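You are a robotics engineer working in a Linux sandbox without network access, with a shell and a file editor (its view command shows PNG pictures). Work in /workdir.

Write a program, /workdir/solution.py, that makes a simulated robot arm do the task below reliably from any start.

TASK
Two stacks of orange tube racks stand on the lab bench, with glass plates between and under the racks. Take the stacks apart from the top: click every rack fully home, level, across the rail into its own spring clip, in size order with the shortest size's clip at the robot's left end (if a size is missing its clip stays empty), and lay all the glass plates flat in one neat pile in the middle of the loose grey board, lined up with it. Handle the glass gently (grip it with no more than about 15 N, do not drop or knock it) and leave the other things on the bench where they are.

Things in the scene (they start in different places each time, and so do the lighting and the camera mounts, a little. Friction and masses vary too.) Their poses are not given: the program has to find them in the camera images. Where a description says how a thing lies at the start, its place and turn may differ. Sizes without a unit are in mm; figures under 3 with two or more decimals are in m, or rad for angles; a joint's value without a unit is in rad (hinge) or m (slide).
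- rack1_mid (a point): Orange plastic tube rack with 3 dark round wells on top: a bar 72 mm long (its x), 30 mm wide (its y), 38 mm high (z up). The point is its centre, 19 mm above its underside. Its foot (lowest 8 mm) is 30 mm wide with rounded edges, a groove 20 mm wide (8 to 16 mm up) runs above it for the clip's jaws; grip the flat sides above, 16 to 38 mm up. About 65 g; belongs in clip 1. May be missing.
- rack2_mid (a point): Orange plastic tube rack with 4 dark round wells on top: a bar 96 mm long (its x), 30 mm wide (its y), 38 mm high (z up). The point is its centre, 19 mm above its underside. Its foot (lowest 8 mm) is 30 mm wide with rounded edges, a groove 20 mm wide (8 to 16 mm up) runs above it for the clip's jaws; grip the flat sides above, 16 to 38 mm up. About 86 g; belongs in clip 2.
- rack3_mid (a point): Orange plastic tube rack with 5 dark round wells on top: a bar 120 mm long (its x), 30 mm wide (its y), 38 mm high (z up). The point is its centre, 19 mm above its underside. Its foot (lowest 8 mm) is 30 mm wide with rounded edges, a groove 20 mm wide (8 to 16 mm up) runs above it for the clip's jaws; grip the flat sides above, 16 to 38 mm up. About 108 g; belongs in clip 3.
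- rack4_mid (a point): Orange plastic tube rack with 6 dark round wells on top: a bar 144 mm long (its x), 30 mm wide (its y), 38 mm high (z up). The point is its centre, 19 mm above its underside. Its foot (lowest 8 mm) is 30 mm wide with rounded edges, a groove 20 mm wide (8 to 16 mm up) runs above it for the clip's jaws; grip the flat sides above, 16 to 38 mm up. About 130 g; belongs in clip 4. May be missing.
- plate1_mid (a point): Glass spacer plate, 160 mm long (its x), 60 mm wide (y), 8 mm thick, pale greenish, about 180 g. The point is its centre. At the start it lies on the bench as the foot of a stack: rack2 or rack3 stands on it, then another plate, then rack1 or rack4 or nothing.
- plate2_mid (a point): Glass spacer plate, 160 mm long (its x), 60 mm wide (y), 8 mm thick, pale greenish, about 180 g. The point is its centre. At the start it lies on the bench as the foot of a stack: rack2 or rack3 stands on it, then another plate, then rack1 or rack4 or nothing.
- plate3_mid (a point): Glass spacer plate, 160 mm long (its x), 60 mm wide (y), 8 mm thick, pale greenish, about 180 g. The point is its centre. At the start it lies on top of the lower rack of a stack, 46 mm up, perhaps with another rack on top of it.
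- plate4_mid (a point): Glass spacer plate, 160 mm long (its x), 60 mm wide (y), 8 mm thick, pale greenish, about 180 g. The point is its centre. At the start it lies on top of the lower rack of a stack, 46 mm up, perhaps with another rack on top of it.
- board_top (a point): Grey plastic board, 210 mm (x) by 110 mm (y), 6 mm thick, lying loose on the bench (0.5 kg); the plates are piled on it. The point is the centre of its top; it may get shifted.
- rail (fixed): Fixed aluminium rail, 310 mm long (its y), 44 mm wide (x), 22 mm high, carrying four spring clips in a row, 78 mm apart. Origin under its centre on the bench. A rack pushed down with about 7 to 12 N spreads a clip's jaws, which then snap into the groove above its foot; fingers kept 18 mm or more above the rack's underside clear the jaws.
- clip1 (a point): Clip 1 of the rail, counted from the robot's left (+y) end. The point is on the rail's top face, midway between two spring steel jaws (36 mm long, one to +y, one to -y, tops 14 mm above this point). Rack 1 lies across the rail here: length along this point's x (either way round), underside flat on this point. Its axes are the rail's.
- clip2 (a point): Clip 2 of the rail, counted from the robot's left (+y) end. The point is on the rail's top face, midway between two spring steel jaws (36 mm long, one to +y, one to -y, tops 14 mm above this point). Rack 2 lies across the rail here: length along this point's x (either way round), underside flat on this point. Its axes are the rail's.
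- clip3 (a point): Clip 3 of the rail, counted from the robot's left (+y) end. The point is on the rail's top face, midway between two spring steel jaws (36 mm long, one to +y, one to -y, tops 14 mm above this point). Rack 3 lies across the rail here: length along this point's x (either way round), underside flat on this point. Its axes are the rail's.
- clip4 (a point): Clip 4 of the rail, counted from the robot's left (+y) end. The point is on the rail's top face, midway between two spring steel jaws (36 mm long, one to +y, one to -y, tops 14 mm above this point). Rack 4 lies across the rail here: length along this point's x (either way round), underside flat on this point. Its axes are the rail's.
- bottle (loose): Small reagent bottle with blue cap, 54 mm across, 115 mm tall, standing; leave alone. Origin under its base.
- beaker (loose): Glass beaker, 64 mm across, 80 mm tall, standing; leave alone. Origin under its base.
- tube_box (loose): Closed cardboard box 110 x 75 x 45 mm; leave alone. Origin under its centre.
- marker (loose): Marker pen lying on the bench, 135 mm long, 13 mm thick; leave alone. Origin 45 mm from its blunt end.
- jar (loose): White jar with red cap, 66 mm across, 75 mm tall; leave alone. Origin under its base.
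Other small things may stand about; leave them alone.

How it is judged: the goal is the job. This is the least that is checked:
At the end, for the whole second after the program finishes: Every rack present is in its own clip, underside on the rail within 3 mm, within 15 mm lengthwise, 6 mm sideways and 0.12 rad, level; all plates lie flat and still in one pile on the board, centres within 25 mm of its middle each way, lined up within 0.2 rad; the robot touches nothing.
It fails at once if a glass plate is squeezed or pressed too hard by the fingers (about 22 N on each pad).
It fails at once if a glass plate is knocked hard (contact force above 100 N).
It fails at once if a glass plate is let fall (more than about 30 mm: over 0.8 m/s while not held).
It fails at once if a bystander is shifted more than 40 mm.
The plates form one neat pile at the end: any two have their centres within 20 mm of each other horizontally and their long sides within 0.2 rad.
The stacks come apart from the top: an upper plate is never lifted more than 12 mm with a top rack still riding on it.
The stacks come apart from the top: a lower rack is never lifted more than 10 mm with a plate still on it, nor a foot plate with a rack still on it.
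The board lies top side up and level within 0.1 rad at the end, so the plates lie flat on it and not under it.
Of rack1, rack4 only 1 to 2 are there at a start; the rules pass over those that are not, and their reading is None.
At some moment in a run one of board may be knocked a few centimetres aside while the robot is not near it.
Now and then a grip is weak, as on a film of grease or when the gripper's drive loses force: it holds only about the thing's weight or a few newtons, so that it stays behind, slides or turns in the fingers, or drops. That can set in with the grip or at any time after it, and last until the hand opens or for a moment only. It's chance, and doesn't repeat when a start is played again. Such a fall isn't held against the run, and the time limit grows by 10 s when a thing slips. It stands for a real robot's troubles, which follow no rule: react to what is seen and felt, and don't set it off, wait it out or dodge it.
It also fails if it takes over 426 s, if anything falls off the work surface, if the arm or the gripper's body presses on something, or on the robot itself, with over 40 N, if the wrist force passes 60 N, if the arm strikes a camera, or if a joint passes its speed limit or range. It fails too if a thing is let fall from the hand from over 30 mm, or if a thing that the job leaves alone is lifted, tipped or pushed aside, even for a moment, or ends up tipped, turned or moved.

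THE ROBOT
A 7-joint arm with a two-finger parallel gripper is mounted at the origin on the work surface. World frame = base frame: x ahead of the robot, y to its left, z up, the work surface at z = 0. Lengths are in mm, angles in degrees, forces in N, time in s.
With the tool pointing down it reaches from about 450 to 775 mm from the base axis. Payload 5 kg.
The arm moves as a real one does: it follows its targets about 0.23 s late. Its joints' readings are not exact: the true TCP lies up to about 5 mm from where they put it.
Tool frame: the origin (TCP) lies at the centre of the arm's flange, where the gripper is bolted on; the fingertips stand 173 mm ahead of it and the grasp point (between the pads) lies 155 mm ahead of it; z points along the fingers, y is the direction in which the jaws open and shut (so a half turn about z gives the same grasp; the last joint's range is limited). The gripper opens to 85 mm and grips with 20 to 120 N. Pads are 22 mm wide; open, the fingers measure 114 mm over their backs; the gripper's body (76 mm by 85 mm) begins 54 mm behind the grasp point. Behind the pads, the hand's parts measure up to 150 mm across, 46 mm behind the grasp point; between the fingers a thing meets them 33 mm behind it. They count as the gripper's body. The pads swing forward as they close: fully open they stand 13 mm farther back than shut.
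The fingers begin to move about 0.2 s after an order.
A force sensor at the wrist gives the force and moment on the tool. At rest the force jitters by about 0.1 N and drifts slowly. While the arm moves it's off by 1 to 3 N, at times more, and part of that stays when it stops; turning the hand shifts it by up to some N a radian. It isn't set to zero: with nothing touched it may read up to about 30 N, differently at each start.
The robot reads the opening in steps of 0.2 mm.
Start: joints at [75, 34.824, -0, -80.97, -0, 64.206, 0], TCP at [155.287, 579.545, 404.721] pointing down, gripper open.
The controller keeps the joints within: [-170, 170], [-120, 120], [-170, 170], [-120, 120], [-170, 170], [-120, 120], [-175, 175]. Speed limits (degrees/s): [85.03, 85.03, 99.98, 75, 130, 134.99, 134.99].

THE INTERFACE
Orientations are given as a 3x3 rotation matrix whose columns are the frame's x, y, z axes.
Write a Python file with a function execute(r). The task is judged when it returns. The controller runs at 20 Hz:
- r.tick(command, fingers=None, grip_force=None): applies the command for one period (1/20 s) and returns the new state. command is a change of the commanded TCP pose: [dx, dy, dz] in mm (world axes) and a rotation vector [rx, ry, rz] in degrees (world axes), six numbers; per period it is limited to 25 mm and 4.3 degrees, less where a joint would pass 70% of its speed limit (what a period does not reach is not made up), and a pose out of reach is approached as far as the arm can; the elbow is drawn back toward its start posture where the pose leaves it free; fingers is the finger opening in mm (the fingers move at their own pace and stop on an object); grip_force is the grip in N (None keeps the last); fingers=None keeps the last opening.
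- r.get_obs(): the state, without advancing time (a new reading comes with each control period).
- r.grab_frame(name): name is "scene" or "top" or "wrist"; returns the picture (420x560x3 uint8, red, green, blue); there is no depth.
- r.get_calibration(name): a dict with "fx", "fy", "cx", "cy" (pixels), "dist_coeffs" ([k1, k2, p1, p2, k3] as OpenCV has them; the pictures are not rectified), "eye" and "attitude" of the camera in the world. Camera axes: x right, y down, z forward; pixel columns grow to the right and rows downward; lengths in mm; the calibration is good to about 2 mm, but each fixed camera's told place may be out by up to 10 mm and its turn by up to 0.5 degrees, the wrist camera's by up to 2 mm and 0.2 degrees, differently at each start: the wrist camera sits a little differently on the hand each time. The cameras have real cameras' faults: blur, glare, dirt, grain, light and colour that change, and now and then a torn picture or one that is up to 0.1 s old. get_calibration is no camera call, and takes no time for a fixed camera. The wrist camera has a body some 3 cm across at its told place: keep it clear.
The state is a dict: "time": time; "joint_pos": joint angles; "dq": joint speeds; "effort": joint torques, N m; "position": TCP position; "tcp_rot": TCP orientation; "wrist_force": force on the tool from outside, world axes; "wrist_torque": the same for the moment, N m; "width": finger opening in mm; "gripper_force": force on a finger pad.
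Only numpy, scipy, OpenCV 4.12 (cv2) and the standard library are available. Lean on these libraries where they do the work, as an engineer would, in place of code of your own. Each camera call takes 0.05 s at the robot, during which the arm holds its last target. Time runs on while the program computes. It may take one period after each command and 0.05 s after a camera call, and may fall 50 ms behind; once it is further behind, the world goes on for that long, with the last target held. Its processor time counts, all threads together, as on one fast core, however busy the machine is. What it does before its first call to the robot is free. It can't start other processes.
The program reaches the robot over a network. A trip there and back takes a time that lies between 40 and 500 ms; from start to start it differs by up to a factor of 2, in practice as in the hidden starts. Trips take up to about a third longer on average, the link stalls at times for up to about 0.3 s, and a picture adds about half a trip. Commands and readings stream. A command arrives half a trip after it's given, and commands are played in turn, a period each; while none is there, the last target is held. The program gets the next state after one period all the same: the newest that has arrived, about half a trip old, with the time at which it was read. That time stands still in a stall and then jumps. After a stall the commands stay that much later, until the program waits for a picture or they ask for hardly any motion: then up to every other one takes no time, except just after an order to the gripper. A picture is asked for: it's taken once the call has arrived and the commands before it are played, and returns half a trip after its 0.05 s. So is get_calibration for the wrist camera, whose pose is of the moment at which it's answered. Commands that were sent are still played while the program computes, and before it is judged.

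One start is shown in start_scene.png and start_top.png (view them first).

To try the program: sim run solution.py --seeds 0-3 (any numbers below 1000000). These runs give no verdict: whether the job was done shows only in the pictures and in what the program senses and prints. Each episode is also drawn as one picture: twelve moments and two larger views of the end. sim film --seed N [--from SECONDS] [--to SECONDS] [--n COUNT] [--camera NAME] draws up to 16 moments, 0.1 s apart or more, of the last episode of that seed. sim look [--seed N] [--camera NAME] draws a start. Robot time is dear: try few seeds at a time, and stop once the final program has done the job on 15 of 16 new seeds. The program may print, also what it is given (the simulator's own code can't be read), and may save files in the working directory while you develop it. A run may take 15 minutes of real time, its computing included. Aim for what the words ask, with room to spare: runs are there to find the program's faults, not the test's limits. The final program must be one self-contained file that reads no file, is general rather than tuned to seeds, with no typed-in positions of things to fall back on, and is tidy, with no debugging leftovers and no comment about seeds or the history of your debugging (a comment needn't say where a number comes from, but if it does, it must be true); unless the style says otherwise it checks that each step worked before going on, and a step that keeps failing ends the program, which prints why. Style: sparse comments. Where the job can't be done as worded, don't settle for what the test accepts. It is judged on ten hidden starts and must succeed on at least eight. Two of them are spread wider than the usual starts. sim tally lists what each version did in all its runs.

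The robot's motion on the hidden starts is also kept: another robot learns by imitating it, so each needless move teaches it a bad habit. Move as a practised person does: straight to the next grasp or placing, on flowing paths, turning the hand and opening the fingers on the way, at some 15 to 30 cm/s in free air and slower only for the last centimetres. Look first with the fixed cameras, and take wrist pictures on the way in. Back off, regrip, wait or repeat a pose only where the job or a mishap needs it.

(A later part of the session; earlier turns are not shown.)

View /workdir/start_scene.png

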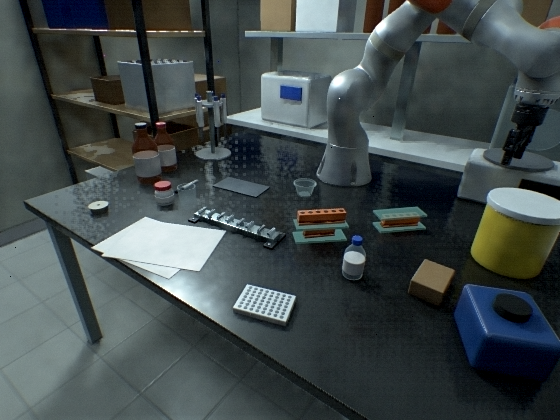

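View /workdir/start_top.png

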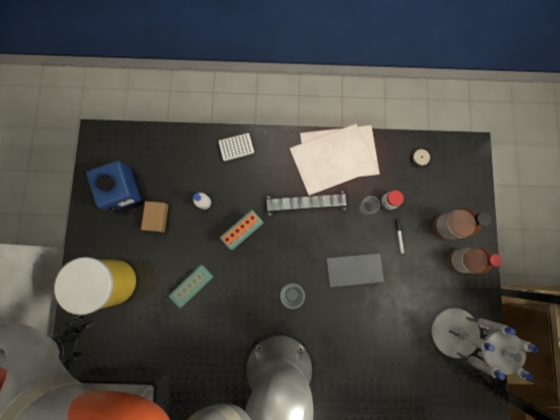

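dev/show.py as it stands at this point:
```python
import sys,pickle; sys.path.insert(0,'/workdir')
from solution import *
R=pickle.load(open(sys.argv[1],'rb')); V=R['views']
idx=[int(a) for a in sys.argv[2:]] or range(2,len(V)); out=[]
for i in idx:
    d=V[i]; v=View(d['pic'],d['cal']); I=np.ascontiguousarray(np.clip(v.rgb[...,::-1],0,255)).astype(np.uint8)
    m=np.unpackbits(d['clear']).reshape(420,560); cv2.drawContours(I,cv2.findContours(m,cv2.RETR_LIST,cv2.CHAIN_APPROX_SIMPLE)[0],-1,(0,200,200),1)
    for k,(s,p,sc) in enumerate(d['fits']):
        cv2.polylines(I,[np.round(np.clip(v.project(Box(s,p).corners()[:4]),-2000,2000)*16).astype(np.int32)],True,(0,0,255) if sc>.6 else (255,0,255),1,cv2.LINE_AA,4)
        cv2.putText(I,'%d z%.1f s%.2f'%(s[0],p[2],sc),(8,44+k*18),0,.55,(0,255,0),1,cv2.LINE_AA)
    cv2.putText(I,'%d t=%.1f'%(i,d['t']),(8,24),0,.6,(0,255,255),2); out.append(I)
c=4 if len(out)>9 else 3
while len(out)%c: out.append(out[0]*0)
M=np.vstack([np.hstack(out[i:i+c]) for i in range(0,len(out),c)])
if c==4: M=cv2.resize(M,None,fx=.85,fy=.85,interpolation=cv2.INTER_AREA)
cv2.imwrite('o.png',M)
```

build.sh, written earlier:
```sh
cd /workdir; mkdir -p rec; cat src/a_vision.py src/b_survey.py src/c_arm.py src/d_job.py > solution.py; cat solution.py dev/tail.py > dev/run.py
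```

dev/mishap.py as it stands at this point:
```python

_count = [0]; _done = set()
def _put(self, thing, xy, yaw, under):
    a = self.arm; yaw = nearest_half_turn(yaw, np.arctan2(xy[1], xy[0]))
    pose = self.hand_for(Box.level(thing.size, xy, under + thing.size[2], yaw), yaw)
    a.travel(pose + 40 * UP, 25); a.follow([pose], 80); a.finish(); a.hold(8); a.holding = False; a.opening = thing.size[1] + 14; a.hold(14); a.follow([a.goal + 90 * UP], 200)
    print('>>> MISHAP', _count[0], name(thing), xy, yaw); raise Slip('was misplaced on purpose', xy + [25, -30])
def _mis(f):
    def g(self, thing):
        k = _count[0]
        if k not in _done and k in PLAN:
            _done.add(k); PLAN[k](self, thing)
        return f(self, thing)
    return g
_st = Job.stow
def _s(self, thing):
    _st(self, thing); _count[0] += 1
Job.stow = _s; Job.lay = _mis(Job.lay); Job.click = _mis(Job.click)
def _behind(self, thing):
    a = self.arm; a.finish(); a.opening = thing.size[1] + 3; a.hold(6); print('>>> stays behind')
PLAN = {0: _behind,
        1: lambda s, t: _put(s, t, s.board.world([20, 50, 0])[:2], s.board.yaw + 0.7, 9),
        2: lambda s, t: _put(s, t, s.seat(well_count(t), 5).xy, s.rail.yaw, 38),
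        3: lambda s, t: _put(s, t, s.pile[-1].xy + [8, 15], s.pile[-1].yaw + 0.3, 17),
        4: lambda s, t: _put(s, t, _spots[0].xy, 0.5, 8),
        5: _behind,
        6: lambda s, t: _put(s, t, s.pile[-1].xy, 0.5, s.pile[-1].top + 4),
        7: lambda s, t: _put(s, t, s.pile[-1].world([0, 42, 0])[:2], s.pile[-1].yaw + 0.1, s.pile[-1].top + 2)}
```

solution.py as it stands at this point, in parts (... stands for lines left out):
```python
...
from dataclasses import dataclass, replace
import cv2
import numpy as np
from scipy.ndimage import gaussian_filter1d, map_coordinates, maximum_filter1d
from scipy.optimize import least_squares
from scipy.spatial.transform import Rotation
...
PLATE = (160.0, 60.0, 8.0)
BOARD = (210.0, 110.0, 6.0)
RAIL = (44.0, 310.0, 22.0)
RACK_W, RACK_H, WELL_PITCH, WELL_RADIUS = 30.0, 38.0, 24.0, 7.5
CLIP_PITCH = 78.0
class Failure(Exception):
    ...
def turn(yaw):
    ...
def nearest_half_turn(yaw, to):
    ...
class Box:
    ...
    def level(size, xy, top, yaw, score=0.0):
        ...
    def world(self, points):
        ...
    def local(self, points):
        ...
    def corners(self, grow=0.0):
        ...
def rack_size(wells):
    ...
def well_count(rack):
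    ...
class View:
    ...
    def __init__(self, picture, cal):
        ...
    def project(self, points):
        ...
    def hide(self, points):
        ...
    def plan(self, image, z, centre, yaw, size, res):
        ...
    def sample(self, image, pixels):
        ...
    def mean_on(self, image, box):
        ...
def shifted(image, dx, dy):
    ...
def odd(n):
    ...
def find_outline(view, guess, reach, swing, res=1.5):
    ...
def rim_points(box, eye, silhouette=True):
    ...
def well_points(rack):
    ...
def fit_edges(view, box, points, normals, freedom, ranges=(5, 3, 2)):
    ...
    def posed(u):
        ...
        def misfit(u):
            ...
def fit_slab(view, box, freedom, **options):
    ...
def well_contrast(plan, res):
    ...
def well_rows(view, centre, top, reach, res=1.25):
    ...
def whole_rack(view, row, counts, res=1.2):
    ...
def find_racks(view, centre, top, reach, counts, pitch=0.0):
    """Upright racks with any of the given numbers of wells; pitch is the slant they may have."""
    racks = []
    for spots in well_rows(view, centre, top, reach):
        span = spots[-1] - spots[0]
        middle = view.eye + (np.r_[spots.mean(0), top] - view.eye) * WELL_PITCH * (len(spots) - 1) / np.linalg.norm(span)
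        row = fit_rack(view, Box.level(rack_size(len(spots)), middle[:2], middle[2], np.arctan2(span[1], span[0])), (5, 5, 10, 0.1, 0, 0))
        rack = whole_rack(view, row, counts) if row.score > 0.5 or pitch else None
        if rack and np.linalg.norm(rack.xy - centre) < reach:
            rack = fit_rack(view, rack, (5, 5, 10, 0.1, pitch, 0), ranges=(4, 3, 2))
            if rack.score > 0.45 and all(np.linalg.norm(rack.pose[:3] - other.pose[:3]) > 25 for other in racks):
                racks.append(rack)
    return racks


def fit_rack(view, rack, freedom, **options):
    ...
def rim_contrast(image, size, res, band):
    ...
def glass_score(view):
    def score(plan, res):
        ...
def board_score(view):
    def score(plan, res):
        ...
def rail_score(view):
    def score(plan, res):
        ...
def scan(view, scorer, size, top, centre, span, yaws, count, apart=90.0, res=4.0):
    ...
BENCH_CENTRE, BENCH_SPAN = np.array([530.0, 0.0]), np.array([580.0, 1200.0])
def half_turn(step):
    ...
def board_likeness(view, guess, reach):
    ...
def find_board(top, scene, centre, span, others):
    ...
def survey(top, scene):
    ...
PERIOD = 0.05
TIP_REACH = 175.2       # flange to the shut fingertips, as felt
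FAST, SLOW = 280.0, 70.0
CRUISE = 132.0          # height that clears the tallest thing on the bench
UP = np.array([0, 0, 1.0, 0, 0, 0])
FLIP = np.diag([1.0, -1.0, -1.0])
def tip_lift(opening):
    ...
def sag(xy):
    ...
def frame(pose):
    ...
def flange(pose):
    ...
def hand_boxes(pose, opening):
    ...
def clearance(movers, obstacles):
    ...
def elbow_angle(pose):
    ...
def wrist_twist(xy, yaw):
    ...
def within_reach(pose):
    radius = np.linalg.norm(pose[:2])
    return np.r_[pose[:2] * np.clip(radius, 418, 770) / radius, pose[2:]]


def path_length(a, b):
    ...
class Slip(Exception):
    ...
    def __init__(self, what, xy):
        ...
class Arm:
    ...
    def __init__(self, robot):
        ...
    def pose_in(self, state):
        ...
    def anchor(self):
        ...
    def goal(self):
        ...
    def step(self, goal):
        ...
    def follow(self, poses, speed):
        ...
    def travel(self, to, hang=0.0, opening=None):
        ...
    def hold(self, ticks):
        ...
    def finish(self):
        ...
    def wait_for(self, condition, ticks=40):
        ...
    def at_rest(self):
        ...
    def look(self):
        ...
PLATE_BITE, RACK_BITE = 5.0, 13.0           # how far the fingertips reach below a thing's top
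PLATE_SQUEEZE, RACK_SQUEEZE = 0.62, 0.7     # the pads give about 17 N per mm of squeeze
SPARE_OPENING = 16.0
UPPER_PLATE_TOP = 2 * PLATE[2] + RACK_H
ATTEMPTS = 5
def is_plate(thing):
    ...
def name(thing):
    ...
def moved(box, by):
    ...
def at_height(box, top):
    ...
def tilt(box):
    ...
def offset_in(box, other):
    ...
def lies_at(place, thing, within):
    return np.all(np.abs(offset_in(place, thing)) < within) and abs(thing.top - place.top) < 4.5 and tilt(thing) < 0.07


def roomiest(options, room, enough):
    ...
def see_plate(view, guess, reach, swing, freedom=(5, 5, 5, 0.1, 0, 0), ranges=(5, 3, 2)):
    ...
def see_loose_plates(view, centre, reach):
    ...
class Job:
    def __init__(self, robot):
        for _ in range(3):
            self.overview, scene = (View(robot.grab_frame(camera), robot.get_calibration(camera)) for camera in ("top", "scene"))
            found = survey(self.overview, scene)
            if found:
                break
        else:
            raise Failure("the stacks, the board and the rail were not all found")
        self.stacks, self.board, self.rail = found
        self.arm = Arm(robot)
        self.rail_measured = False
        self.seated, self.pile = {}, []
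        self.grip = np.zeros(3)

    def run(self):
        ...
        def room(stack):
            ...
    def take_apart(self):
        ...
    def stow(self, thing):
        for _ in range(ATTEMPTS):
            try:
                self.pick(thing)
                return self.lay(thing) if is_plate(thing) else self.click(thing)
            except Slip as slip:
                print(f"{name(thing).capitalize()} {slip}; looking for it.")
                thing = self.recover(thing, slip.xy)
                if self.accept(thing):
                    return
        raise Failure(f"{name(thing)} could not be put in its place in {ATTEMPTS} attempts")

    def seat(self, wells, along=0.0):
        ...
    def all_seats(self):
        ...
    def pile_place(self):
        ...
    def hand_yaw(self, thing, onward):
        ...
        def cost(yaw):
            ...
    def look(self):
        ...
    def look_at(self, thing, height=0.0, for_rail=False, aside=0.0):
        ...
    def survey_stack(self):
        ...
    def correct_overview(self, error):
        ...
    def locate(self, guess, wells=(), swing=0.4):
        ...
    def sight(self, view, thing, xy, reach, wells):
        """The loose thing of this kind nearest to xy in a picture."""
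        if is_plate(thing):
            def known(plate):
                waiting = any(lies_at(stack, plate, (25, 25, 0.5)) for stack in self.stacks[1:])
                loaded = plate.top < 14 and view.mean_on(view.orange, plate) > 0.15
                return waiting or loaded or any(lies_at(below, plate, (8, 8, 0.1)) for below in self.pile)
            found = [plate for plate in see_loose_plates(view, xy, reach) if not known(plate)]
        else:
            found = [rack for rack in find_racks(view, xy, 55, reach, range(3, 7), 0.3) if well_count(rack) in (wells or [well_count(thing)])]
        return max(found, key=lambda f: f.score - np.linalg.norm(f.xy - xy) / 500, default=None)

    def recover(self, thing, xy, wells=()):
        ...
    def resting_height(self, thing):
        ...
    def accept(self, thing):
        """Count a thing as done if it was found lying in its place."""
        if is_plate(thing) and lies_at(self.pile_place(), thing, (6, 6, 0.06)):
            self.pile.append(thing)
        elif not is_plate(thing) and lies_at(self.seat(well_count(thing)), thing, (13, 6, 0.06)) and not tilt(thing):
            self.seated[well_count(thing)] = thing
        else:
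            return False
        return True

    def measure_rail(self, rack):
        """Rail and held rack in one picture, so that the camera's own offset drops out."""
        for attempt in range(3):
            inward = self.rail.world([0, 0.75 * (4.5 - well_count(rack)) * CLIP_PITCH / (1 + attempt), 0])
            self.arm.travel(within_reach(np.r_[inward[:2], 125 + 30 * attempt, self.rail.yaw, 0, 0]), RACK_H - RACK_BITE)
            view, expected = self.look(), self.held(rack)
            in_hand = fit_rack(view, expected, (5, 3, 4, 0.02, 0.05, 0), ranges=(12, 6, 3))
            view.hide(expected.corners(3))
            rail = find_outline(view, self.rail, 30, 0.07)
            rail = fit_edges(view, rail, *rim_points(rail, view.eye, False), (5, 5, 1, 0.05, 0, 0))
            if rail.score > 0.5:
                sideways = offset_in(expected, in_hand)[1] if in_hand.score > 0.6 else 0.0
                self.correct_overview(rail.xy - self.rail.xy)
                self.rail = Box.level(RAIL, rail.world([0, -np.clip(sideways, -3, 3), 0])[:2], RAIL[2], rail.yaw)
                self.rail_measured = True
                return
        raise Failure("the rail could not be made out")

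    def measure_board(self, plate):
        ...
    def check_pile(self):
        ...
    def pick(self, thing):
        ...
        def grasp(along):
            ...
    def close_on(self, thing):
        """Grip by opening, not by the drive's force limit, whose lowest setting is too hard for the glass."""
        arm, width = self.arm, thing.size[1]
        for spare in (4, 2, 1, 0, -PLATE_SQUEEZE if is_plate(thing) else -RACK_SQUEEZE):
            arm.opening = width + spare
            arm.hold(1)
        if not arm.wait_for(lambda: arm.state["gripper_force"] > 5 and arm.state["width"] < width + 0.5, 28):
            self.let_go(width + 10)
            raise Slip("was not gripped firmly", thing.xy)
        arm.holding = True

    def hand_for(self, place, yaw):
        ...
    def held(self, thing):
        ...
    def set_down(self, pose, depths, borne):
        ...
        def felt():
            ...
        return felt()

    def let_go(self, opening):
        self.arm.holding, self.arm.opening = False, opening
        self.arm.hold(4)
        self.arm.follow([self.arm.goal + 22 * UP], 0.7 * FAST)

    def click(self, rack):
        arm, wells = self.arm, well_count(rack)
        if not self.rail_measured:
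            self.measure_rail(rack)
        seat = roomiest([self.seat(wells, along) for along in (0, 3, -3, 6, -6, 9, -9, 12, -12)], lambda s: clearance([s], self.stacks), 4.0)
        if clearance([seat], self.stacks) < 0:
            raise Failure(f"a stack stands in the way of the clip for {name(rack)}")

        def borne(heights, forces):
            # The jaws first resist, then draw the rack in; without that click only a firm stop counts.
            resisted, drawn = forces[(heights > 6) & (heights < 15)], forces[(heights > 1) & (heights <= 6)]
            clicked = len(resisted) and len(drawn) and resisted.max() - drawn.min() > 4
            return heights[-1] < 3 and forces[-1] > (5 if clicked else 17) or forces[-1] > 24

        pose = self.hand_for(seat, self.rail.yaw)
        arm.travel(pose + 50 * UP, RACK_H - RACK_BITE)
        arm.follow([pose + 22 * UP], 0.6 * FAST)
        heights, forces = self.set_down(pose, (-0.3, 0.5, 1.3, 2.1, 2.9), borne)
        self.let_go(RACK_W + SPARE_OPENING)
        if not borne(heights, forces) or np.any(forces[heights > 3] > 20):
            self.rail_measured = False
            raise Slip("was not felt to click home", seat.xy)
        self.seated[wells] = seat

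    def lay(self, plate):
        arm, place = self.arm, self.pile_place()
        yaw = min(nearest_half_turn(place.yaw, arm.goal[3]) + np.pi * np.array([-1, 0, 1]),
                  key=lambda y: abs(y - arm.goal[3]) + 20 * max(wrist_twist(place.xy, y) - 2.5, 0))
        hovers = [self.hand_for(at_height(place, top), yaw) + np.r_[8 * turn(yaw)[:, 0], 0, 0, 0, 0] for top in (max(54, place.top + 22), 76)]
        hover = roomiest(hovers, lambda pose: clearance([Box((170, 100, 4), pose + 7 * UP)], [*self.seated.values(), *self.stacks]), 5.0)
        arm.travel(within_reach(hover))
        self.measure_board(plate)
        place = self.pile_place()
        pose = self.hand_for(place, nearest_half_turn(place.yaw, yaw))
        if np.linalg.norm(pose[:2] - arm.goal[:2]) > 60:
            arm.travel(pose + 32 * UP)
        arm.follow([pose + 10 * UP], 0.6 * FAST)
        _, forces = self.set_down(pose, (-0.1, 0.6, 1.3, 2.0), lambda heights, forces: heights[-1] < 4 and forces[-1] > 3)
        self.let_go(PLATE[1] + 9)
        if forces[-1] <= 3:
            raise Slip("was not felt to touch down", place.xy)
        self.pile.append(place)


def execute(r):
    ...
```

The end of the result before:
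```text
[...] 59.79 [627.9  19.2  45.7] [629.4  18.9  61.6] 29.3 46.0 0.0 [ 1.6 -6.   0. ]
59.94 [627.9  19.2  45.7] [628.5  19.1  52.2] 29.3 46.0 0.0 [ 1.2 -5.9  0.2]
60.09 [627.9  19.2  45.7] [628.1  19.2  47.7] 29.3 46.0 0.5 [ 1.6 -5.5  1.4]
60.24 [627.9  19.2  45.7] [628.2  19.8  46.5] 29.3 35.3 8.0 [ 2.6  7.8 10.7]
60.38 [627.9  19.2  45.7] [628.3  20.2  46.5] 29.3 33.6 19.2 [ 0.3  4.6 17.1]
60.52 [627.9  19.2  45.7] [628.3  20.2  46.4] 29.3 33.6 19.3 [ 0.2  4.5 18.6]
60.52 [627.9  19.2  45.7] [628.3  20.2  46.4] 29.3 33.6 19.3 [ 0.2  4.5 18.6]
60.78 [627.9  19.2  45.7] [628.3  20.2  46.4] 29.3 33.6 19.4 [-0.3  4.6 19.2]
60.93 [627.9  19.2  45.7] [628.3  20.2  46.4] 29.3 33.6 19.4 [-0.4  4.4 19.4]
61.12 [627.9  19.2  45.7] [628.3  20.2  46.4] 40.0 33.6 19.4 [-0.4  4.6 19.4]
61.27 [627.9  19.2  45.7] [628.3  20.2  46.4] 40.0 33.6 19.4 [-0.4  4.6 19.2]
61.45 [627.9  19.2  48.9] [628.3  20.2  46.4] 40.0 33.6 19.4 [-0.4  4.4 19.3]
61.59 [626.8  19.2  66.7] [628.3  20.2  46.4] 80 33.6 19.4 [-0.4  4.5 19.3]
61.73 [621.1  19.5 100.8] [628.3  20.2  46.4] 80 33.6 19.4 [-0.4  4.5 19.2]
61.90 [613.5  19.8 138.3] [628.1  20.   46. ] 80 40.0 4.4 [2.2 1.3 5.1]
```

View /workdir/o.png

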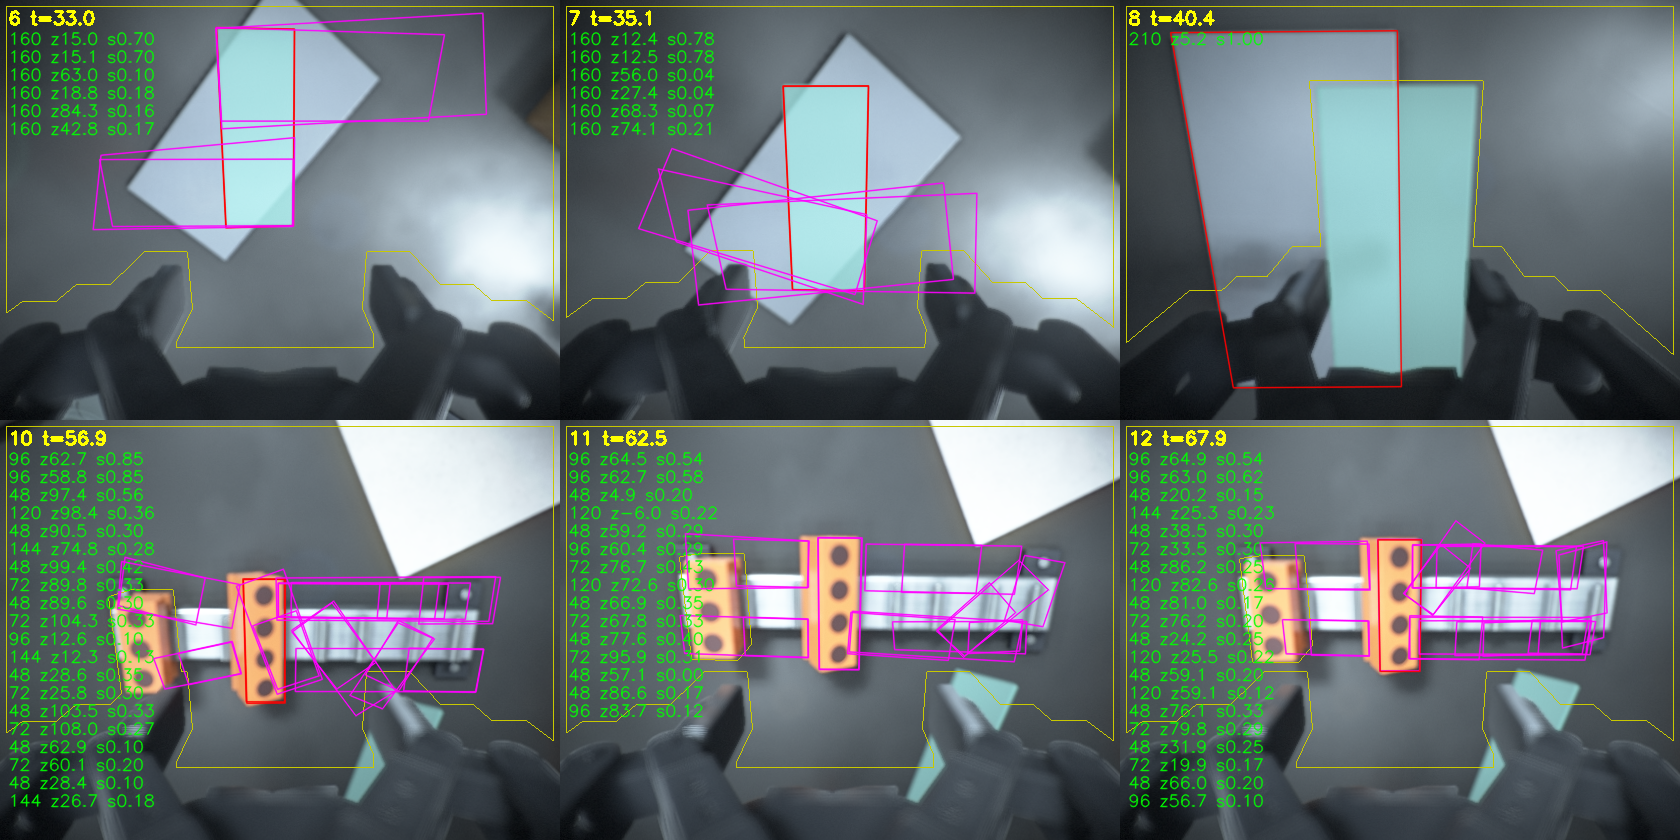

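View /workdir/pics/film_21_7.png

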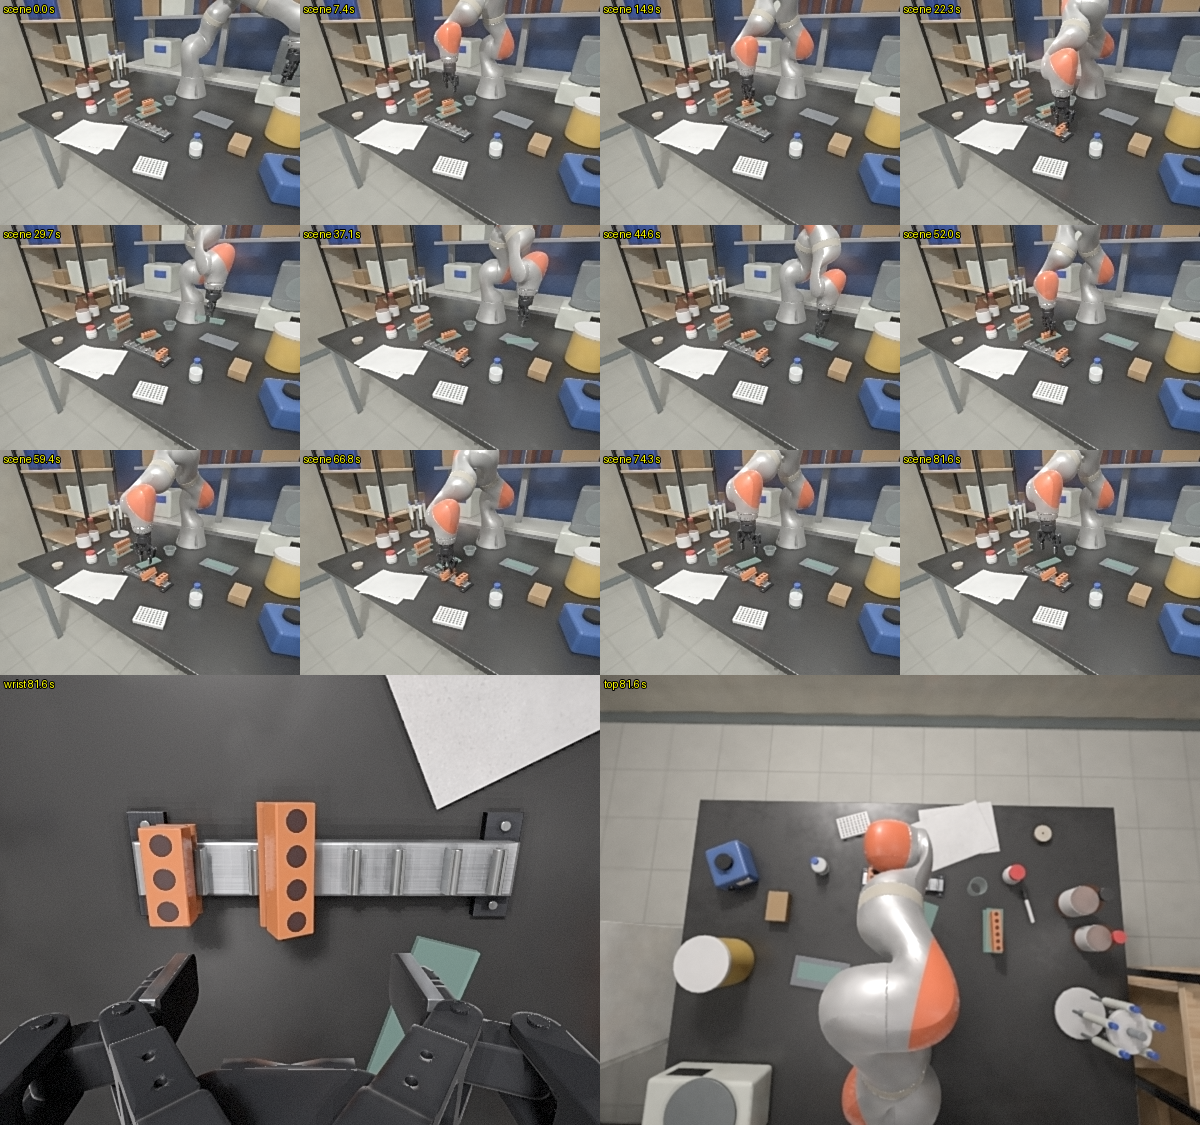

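```bash
cd /workdir; python - <<'E'
exec(open('dev/ed.py').read())
sub(C,"np.clip(radius, 418, 770)","np.clip(radius, 413, 770)")
sub(A,"if row.score > 0.5 or pitch else None","if row.score > (0.33 if pitch else 0.5) else None")
sub(D,"[rack for rack in find_racks(view, xy, 55, reach, range(3, 7), 0.3) if well_count(rack) in (wells or [well_count(thing)])]",
"""[rack for rack in find_racks(view, xy, 55, reach, range(3, 7), 0.3)
                     if well_count(rack) in (wells or [well_count(thing)]) and (rack.score > 0.85 or view.mean_on(view.orange, rack) > 0.2)
                     and not any(rack.top < 52 and np.linalg.norm(rack.xy - stack.xy) < 35 for stack in self.stacks if stack.top > 20)]""")
sub(D,"and tilt(thing) < 0.07","and tilt(thing) < 0.1")
sub(D,"(13, 6, 0.06)) and not tilt(thing):\n            self.seated[well_count(thing)] = thing","(13, 6, 0.06)):\n            self.seated[well_count(thing)] = at_height(thing, RAIL[2] + RACK_H)")
sub(D,"            self.pile.append(thing)\n","            self.pile.append(self.pile_place())\n")
sub(D,"""                    return
        raise Failure(f"{name(thing)} could""","""                    return
                self.rail_measured = self.rail_measured and is_plate(thing)
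        raise Failure(f"{name(thing)} could""")
sub(D,"""            self.rail_measured = False
            raise Slip""","""            raise Slip""")
sub(D,"""            in_hand = fit_rack(view, expected, (5, 3, 4, 0.02, 0.05, 0), ranges=(12, 6, 3))
""","""            in_hand = next(iter(find_racks(view, expected.xy, expected.top, 30, [well_count(rack)], 0.1)), None)
""")
sub(D,"""                sideways = offset_in(expected, in_hand)[1] if in_hand.score > 0.6 else 0.0
""","""                along, sideways, up = expected.local(in_hand.pose[:3]) if in_hand else np.zeros(3)
                print("   in hand", along, sideways, up, in_hand and in_hand.score, rail.score)
                if 3.5 < abs(up) < 14:
                    self.grip += [0, 0, up]
""")
sub(D,'''and arm.state["width"] < width + 0.5, 28):''','''and arm.state["width"] < width + (0.5 if is_plate(thing) else 7), 28):''')
between(D,"        def borne(heights, forces):\n","        self.seated[wells] = seat",'''        def clicked(heights, forces):
            resisted, drawn = forces[(heights > 6) & (heights < 15)], forces[(heights > 1) & (heights <= 6)]
            return resisted.max(initial=-np.inf) - drawn.min(initial=np.inf) > 4

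        def borne(heights, forces):
            return heights[-1] < 3 and forces[-1] > (5 if clicked(heights, forces) else 17) or forces[-1] > 24

        pose = self.hand_for(seat, self.rail.yaw)
        arm.travel(pose + 50 * UP, RACK_H - RACK_BITE)
        arm.follow([pose + 22 * UP], 0.6 * FAST)
        heights, forces = self.set_down(pose, (-0.2, 0.6, 1.4, 2.2, 3.0), borne)
        if not borne(heights, forces) and not clicked(heights, forces):
            self.press_again(rack, pose)
        self.let_go(RACK_W + SPARE_OPENING)
        if not borne(heights, forces) or np.any(forces[heights > 3] > 20):
            raise Slip("was not felt to click home", seat.xy)
''')
sub(D,"    def click(self, rack):\n",'''    def press_again(self, rack, pose):
        """The rack has slid up in the fingers and sits on the jaws. Regrip it without letting it tip, and push."""
        arm = self.arm
        arm.holding, arm.opening = False, RACK_W + 5
        arm.hold(6)
        arm.follow([pose + 7 * UP], SLOW)
        arm.finish()
        self.close_on(rack)
        arm.follow([pose - 4 * UP], 30.0)
        arm.finish()
        arm.hold(3)

    def click(self, rack):
        """Push a rack into its clip. The jaws first resist, then draw it in, and then the rail stops it."""
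''')
sub(D,"pose = self.hand_for(place, nearest_half_turn(place.yaw, yaw))","pose = within_reach(self.hand_for(place, nearest_half_turn(place.yaw, yaw)))")
s=open('dev/mishap.py').read(); i=s.index('PLAN = {')
s=s[:i]+'''_sdn = Job.set_down; _weak = []
def _w(self, *a):
    if _weak: self.arm.opening = _weak.pop(); print('>>> weak')
    return _sdn(self, *a)
Job.set_down = _w
PLAN = {0: lambda s, t: _weak.append(29.93),
        1: lambda s, t: _weak.append(59.91),
        2: lambda s, t: _put(s, t, s.seat(well_count(t), 5).xy, s.rail.yaw, 38),
        3: lambda s, t: _put(s, t, s.pile[-1].xy + [8, 15], s.pile[-1].yaw + 0.3, 17),
        4: lambda s, t: _put(s, t, _spots[0].xy, 0.5, 12),
        5: _behind,
        6: lambda s, t: _put(s, t, s.pile[-1].xy, 0.5, s.pile[-1].top + 4),
        7: lambda s, t: _put(s, t, s.pile[-1].world([0, -42, 0])[:2], s.pile[-1].yaw + 0.1, s.pile[-1].top + 2)}
'''
open('dev/mishap.py','w').write(s)
E
sh dev/build.sh; cat dev/run.py dev/mishap.py > dev/run_m.py; sim run dev/run_m.py --seeds 3
```

```text
seed 3: stopped at 145.26 s: the force at the wrist passed 60 N (145.26 s, 4.59 s of it while the program computed)
  peaks (forces smoothed over 0.04 s; joint_speed as a share of its limit): {'wrist_N': 70.31, 'joint_speed': 0.57}
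  printed:
    rec/0ea46c9c.pkl
    7.4 grip rack 1 [479.37  21.45  92.     0.53   0.     0.  ] w 29.6 pad 15.1 dF [-2.26 -0.69  7.69] bias 2.1
       in hand 21.578198989944486 -0.41301607416629244 -3.4194584003539603 0.6153846153846154 0.7
    >>> weak
      18.5 set_down h -2.96 cmd -3.0 F -1.8 pad 2.4 jaws 7.4 0.9 side 1.6
    Rack 1 was not felt to click home; looking for it.
    19.9 recovered Box(size=(72.0, 30.0, 38.0), pose=array([653.42,  98.35,  60.  ,  -3.11,   0.  ,   0.  ]), score=0.0)
    24.6 grip a plate [481.48  24.5   54.     0.53   0.     0.  ] w 59.7 pad 10.8 dF [-2.6  -0.34 11.03] bias 2.3
       board 1.0 [ 0.49 -1.69  0.02]
    >>> weak
      30.1 set_down h 0.09 cmd 0.1 F 3.0 pad 2.2 jaws -0.1 -0.6 side 0.8
    35.3 grip rack 2 [484.06  24.65  46.     0.44  -0.    -0.  ] w 29.8 pad 12.4 dF [-3.19 -0.   13.02] bias 2.3
    >>> MISHAP 2 rack 2 [660.96  21.33] 0.030003055801016476
    Rack 2 was misplaced on purpose; looking for it.
    39.9 recovered Box(size=(96.0, 30.0, 38.0), pose=array([660.3 ,   4.36,  59.58,   0.03,   0.06,   0.  ]), score=np.float64(0.925))
    42.5 grip rack 2 [660.3    4.36  59.58   0.03   0.06   0.  ] w 36.6 pad 5.9 dF [-0.45 10.54  7.46] bias 2.3
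       in hand 0.0 0.0 0.0 None 0.7
      46.4 set_down h 5.94 cmd 0.2 F 38.3 pad 32.0 jaws 38.3 9.0 side 4.3
    Rack 2 was not felt to click home; looking for it.
    47.8 recovered Box(size=(96.0, 30.0, 38.0), pose=array([656.58,  19.86,  60.  ,  -3.11,   0.  ,   0.  ]), score=0.0)
    52.8 grip a plate [482.8   23.41   8.     0.51   0.     0.  ] w 59.7 pad 10.8 dF [-2.2  -0.87 11.69] bias 2.5
    >>> MISHAP 3 a plate [438.78 270.77] 1.891296754463852
    A plate was misplaced on purpose; looking for it.
    60.3 recovered Box(size=(160.0, 60.0, 8.0), pose=array([439.9 , 271.83,  21.41,   1.89,   0.04,  -0.04]), score=np.float64(0.88))
    63.2 grip a plate [439.9  271.83  21.41   1.89   0.04  -0.04] w 59.7 pad 11.3 dF [-3.24 -0.71 11.02] bias 2.5
       board 1.0 [-1.55 18.95 -0.  ]
      66.9 set_down h 0.98 cmd 0.1 F 6.2 pad 11.8 jaws 0.2 -0.0 side 1.0
    73.2 grip rack 4 [ 472.68 -280.9    92.      0.08    0.      0.  ] w 29.6 pad 14.0 dF [-2.    0.5   7.37] bias 2.6
    >>> MISHAP 4 rack 4 [478.41  18.09] 0.5
    Rack 4 was misplaced on purpose; looking for it.
    79.9 recovered Box(size=(144.0, 30.0, 38.0), pose=array([478.81,  16.63,  38.  ,  -2.64,   0.  ,   0.  ]), score=0.0)
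    82.5 grip rack 4 [478.81  16.63  38.     0.5   -0.    -0.  ] w 29.6 pad 14.7 dF [-2.21 -0.5  11.1 ] bias 2.6
       in hand -0.6598918468414506 -0.4402698600968126 2.3230157518007384 0.8947368421052632 0.8181818181818182
      87.4 set_down h 0.54 cmd 0.2 F 7.0 pad 15.6 jaws 7.8 -2.4 side 3.4
    92.0 grip a plate [ 475.79 -279.98   54.      0.12    0.      0.  ] w 59.7 pad 10.9 dF [-1.81  1.4   8.01] bias 2.2
    >>> stays behind
    A plate slipped out of the fingers; looking for it.
    93.9 recovered Box(size=(160.0, 60.0, 8.0), pose=array([ 476.57, -281.05,   54.  ,    0.12,    0.  ,    0.  ]), score=0.0)
    96.9 grip a plate [ 476.57 -281.05   54.      0.12    0.      0.  ] w 59.7 pad 10.9 dF [-2.3   0.85  8.43] bias 2.2
       board 0.9772727272727273 [0.44 0.25 0.  ]
      104.3 set_down h 0.05 cmd -0.6 F 3.8 pad 11.4 jaws -0.0 -0.9 side 0.5
    110.5 grip rack 3 [ 469.92 -281.73   46.      0.11   -0.     -0.  ] w 29.8 pad 12.3 dF [-2.15  0.73 11.24] bias 2.2
    >>> MISHAP 6 rack 3 [411.6  254.26] 0.5
    Rack 3 was misplaced on purpose; looking for it.
    118.0 recovered Box(size=(120.0, 30.0, 38.0), pose=array([411.93, 251.13,  68.  ,   0.49,   0.  ,   0.  ]), score=0.0)
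    120.6 grip rack 3 [411.93 251.13  68.     0.49   0.     0.  ] w 29.6 pad 14.1 dF [-2.23 -1.02 10.91] bias 2.2
       in hand -0.2254480149076761 -0.4041576985459326 2.7381501011140013 0.8571428571428571 1.0
      129.1 set_down h 0.47 cmd 0.2 F 6.6 pad 15.7 jaws 6.4 -2.8 side 3.7
    134.6 grip a plate [ 475.67 -282.01    8.      0.06    0.      0.  ] w 59.7 pad 9.8 dF [-2.5   1.35 12.25] bias 2.5
    >>> MISHAP 7 a plate [453.59 255.17] 1.6923101576772033
    A plate was misplaced on purpose; looking for it.
    142.9 recovered Box(size=(160.0, 60.0, 8.0), pose=array([479.01, 260.23,  13.21,   1.59,   0.01,   0.12]), score=np.float64(0.98))
    grabs 33 views 31
seed 3 drawn, picture: /workdir/pics/film_22_3.png
1 run
```

```bash
cd /workdir; python dev/show.py rec/0ea46c9c.pkl 3 8 9 10 29 30; python - <<'E'
import pickle,numpy as np
np.set_printoptions(precision=2,suppress=True,linewidth=170)
R=pickle.load(open('rec/0ea46c9c.pkl','rb')); T=R['ticks']
for t in T[-16:]+[t for t in T if 45.6<t[2]['time']<47.5][::2]+[t for t in T if 13<t[2]['time']<15][::2]: print('%.2f'%t[2]['time'],t[0][:3],t[3][:3],t[1],round(t[2]['width'],1),round(t[2]['gripper_force'],1),t[2]['wrist_force'])
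print(R['views'][30]['fits'])
E
sim film --seed 3 --from 139 --to 145.2 --n 8 --camera scene
```

View /workdir/o.png

View /workdir/pics/film_22_3.png

```text
144.29 [482.4  281.1   56.58] [478.9  247.62 121.72] 70.0 76.0 0.0 [2.44 0.06 0.62]
144.38 [482.   283.1   47.17] [479.04 248.52 120.24] 70.0 70.2 0.0 [ 2.54 -0.53  1.36]
144.43 [481.3  284.11  38.07] [479.21 249.78 118.15] 70.0 70.1 0.0 [ 2.74 -0.55  1.29]
144.45 [480.49 284.42  29.93] [479.32 250.63 116.58] 70.0 70.1 0.0 [ 2.4  -0.22  1.19]
144.50 [479.73 284.4   23.21] [479.71 252.91 112.68] 70.0 70.1 0.0 [ 2.99 -0.39  1.23]
144.60 [479.12 284.31  18.01] [480.67 259.36 101.51] 70.0 70.1 0.0 [ 2.98 -0.16 -0.35]
144.64 [478.65 284.24  14.02] [481.03 262.23  96.37] 70.0 70.1 0.0 [ 2.7  -0.48  0.38]
144.69 [478.27 284.19  10.77] [481.51 265.86  89.81] 70.0 70.1 0.0 [ 2.73 -0.25  0.54]
144.74 [477.94 284.14   7.99] [481.97 269.57  82.64] 70.0 70.1 0.0 [ 3.32 -0.27  0.02]
144.79 [477.68 284.11   5.74] [482.3  273.13  74.85] 70.0 70.1 0.0 [ 2.71  0.21 -0.15]
144.84 [477.5  284.08   4.17] [482.39 276.28  66.55] 70.0 70.1 0.0 [2.99 0.62 0.38]
144.90 [477.39 284.07   3.27] [482.2  279.19  56.55] 70.0 70.1 0.0 [2.65 0.57 0.48]
144.95 [477.35 284.06   2.9 ] [481.78 280.98  48.12] 70.0 70.1 0.0 [2.04 0.42 0.18]
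144.96 [477.34 284.06   2.82] [481.68 281.21  46.74] 70.0 70.1 0.0 [2.27 0.24 0.16]
144.98 [477.34 284.06   2.82] [481.41 281.81  42.75] 64.0 70.1 0.0 [ 2.32  0.43 -0.49]
145.03 [477.34 284.06   2.82] [480.81 282.69  35.32] 62.0 70.1 0.0 [ 3.2   1.11 -0.42]
45.65 [655.09  18.7   56.02] [655.75  15.72 104.32] 29.3 33.5 19.9 [ 2.54 -0.67  0.38]
45.79 [655.09  18.7   52.11] [655.38  17.68  86.71] 29.3 33.5 19.9 [ 3.15 -0.46 -1.16]
45.89 [655.09  18.7   48.95] [655.19  18.28  76.29] 29.3 33.5 19.9 [ 2.37 -0.56 -0.88]
45.98 [655.09  18.7   47.39] [655.1   18.49  69.18] 29.3 33.5 19.9 [ 2.79 -0.14 -1.17]
46.06 [655.09  18.7   47.11] [655.06  18.58  64.73] 29.3 33.5 19.9 [ 2.77 -0.48 -0.95]
46.19 [655.09  18.7   47.11] [655.06  18.64  58.49] 29.3 33.5 19.9 [ 2.91 -0.25 -0.97]
46.27 [655.09  18.7   47.11] [655.05  18.66  55.4 ] 29.3 33.5 20.9 [ 2.75 -1.03  2.31]
46.36 [655.09  18.7   47.11] [655.52  18.45  52.85] 29.3 33.5 32.0 [-2.19 -4.85 37.45]
46.48 [655.09  18.7   47.11] [656.28  18.15  51.07] 46.0 33.5 31.8 [  1.32 -10.34  38.49]
46.58 [655.09  18.7   47.11] [655.83  17.47  48.82] 46.0 33.5 21.6 [  5.   -15.71   7.6 ]
46.67 [655.09  18.7   48.16] [655.61  17.34  47.96] 46.0 33.5 17.6 [  5.14 -14.7    8.89]
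46.75 [655.01  18.69  54.06] [655.66  17.33  47.81] 80 33.5 17.6 [  5.07 -14.66  11.57]
46.88 [653.87  18.66  68.05] [655.71  17.33  47.73] 80 33.5 17.8 [  5.07 -14.82  12.56]
46.97 [650.39  18.56  89.4 ] [655.61  17.63  47.61] 80 38.1 0.0 [ 2.85 -1.13  0.59]
47.08 [645.09  18.41 114.55] [655.06  18.67  47.22] 80 46.0 0.0 [ 2.79 -0.49  0.32]
47.19 [639.79  18.25 138.66] [655.    18.69  48.59] 80 46.0 0.0 [ 3.07 -0.59 -0.43]
47.29 [636.32  18.15 154.44] [654.74  18.67  53.63] 80 47.4 0.0 [ 2.75 -0.48 -1.27]
47.39 [635.17  18.12 159.66] [653.71  18.64  64.66] 80 61.5 0.0 [ 2.79  0.34 -1.47]
47.48 [635.1   18.12 160.  ] [651.71  18.59  79.68] 80 74.4 0.0 [ 3.58 -0.75 -0.2 ]
13.07 [653.62  99.15  47.12] [653.6   98.99  47.05] 29.93 29.9 2.3 [ 2.83 -1.97 -1.25]
13.17 [653.62  99.15  47.12] [653.6   99.    47.05] 29.93 29.9 2.3 [ 2.91 -1.92 -1.1 ]
13.28 [653.62  99.15  47.12] [653.59  98.99  47.04] 29.93 29.9 2.3 [ 2.76 -2.06 -1.21]
13.38 [653.62  99.15  47.1 ] [653.6   98.99  47.05] 29.93 29.9 2.3 [ 2.99 -1.87 -1.17]
13.47 [653.62  99.15  46.9 ] [653.6   99.    47.04] 29.93 29.9 2.3 [ 2.87 -1.99 -1.31]
13.53 [653.62  99.15  46.55] [653.6   98.99  47.04] 29.93 29.9 2.3 [ 3.   -1.91 -1.37]
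13.65 [653.62  99.15  46.34] [653.6   98.99  47.06] 29.93 29.9 2.3 [ 3.12 -1.79 -1.46]
13.74 [653.62  99.15  46.32] [653.6   98.98  47.04] 29.93 29.9 2.3 [ 2.99 -1.92 -1.35]
13.84 [653.62  99.15  46.32] [653.61  98.99  47.04] 29.93 29.9 2.3 [ 2.9  -1.89 -1.19]
13.93 [653.62  99.15  46.32] [653.61  98.98  46.98] 29.93 29.9 2.3 [ 2.77 -1.93 -1.06]
14.03 [653.62  99.15  46.32] [653.6   99.01  46.81] 29.93 29.9 2.3 [ 2.64 -1.88 -1.07]
14.13 [653.62  99.15  46.32] [653.59  98.99  46.56] 29.93 29.9 2.3 [ 2.75 -1.78 -1.53]
14.27 [653.62  99.15  46.32] [653.57  98.98  46.34] 29.93 29.9 2.3 [ 2.68 -1.63 -1.81]
14.38 [653.62  99.15  46.32] [653.57  98.99  46.26] 29.93 29.9 2.3 [ 2.86 -1.64 -2.11]
14.43 [653.62  99.15  46.32] [653.58  98.98  46.25] 29.93 29.9 2.3 [ 3.04 -1.66 -1.99]
14.53 [653.62  99.15  46.32] [653.57  99.    46.23] 29.93 29.9 2.3 [ 2.96 -1.67 -1.92]
14.62 [653.62  99.15  46.32] [653.57  99.    46.21] 29.93 29.9 2.3 [ 2.87 -1.76 -1.88]
14.73 [653.62  99.15  46.32] [653.57  99.    46.22] 29.93 29.9 2.3 [ 2.82 -1.69 -1.89]
14.86 [653.62  99.15  46.32] [653.56  99.    46.21] 29.93 29.9 2.3 [ 2.94 -1.89 -1.97]
14.93 [653.62  99.15  46.32] [653.56  99.01  46.22] 29.93 29.9 2.3 [ 2.84 -1.74 -1.94]
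14.93 [653.62  99.15  46.32] [653.56  99.01  46.22] 29.93 29.9 2.3 [ 2.84 -1.74 -1.94]
[((160.0, 60.0, 8.0), array([479.01, 260.23,  13.21,   1.59,   0.01,   0.12]), np.float64(0.98)), ((160.0, 60.0, 8.0), array([482.03, 259.  ,  -7.57,   1.72,  -0.18,   0.06]), np.float64(0.0)), ((160.0, 60.0, 8.0), array([436.21, 248.98,  24.8 ,   2.29,  -0.12,  -0.69]), np.float64(0.011363636363636364)), ((160.0, 60.0, 8.0), array([448.42, 273.22,  55.21,   2.29,  -0.01,  -0.17]), np.float64(0.07954545454545454)), ((160.0, 60.0, 8.0), array([457.95, 235.32,  68.58,   0.23,  -0.02,  -0.32]), np.float64(0.0)), ((160.0, 60.0, 8.0), array([468.49, 240.97,  66.38,   0.19,   0.11,  -0.43]), np.float64(0.11267605633802817))]
picture: /workdir/pics/part_1_3.png
```

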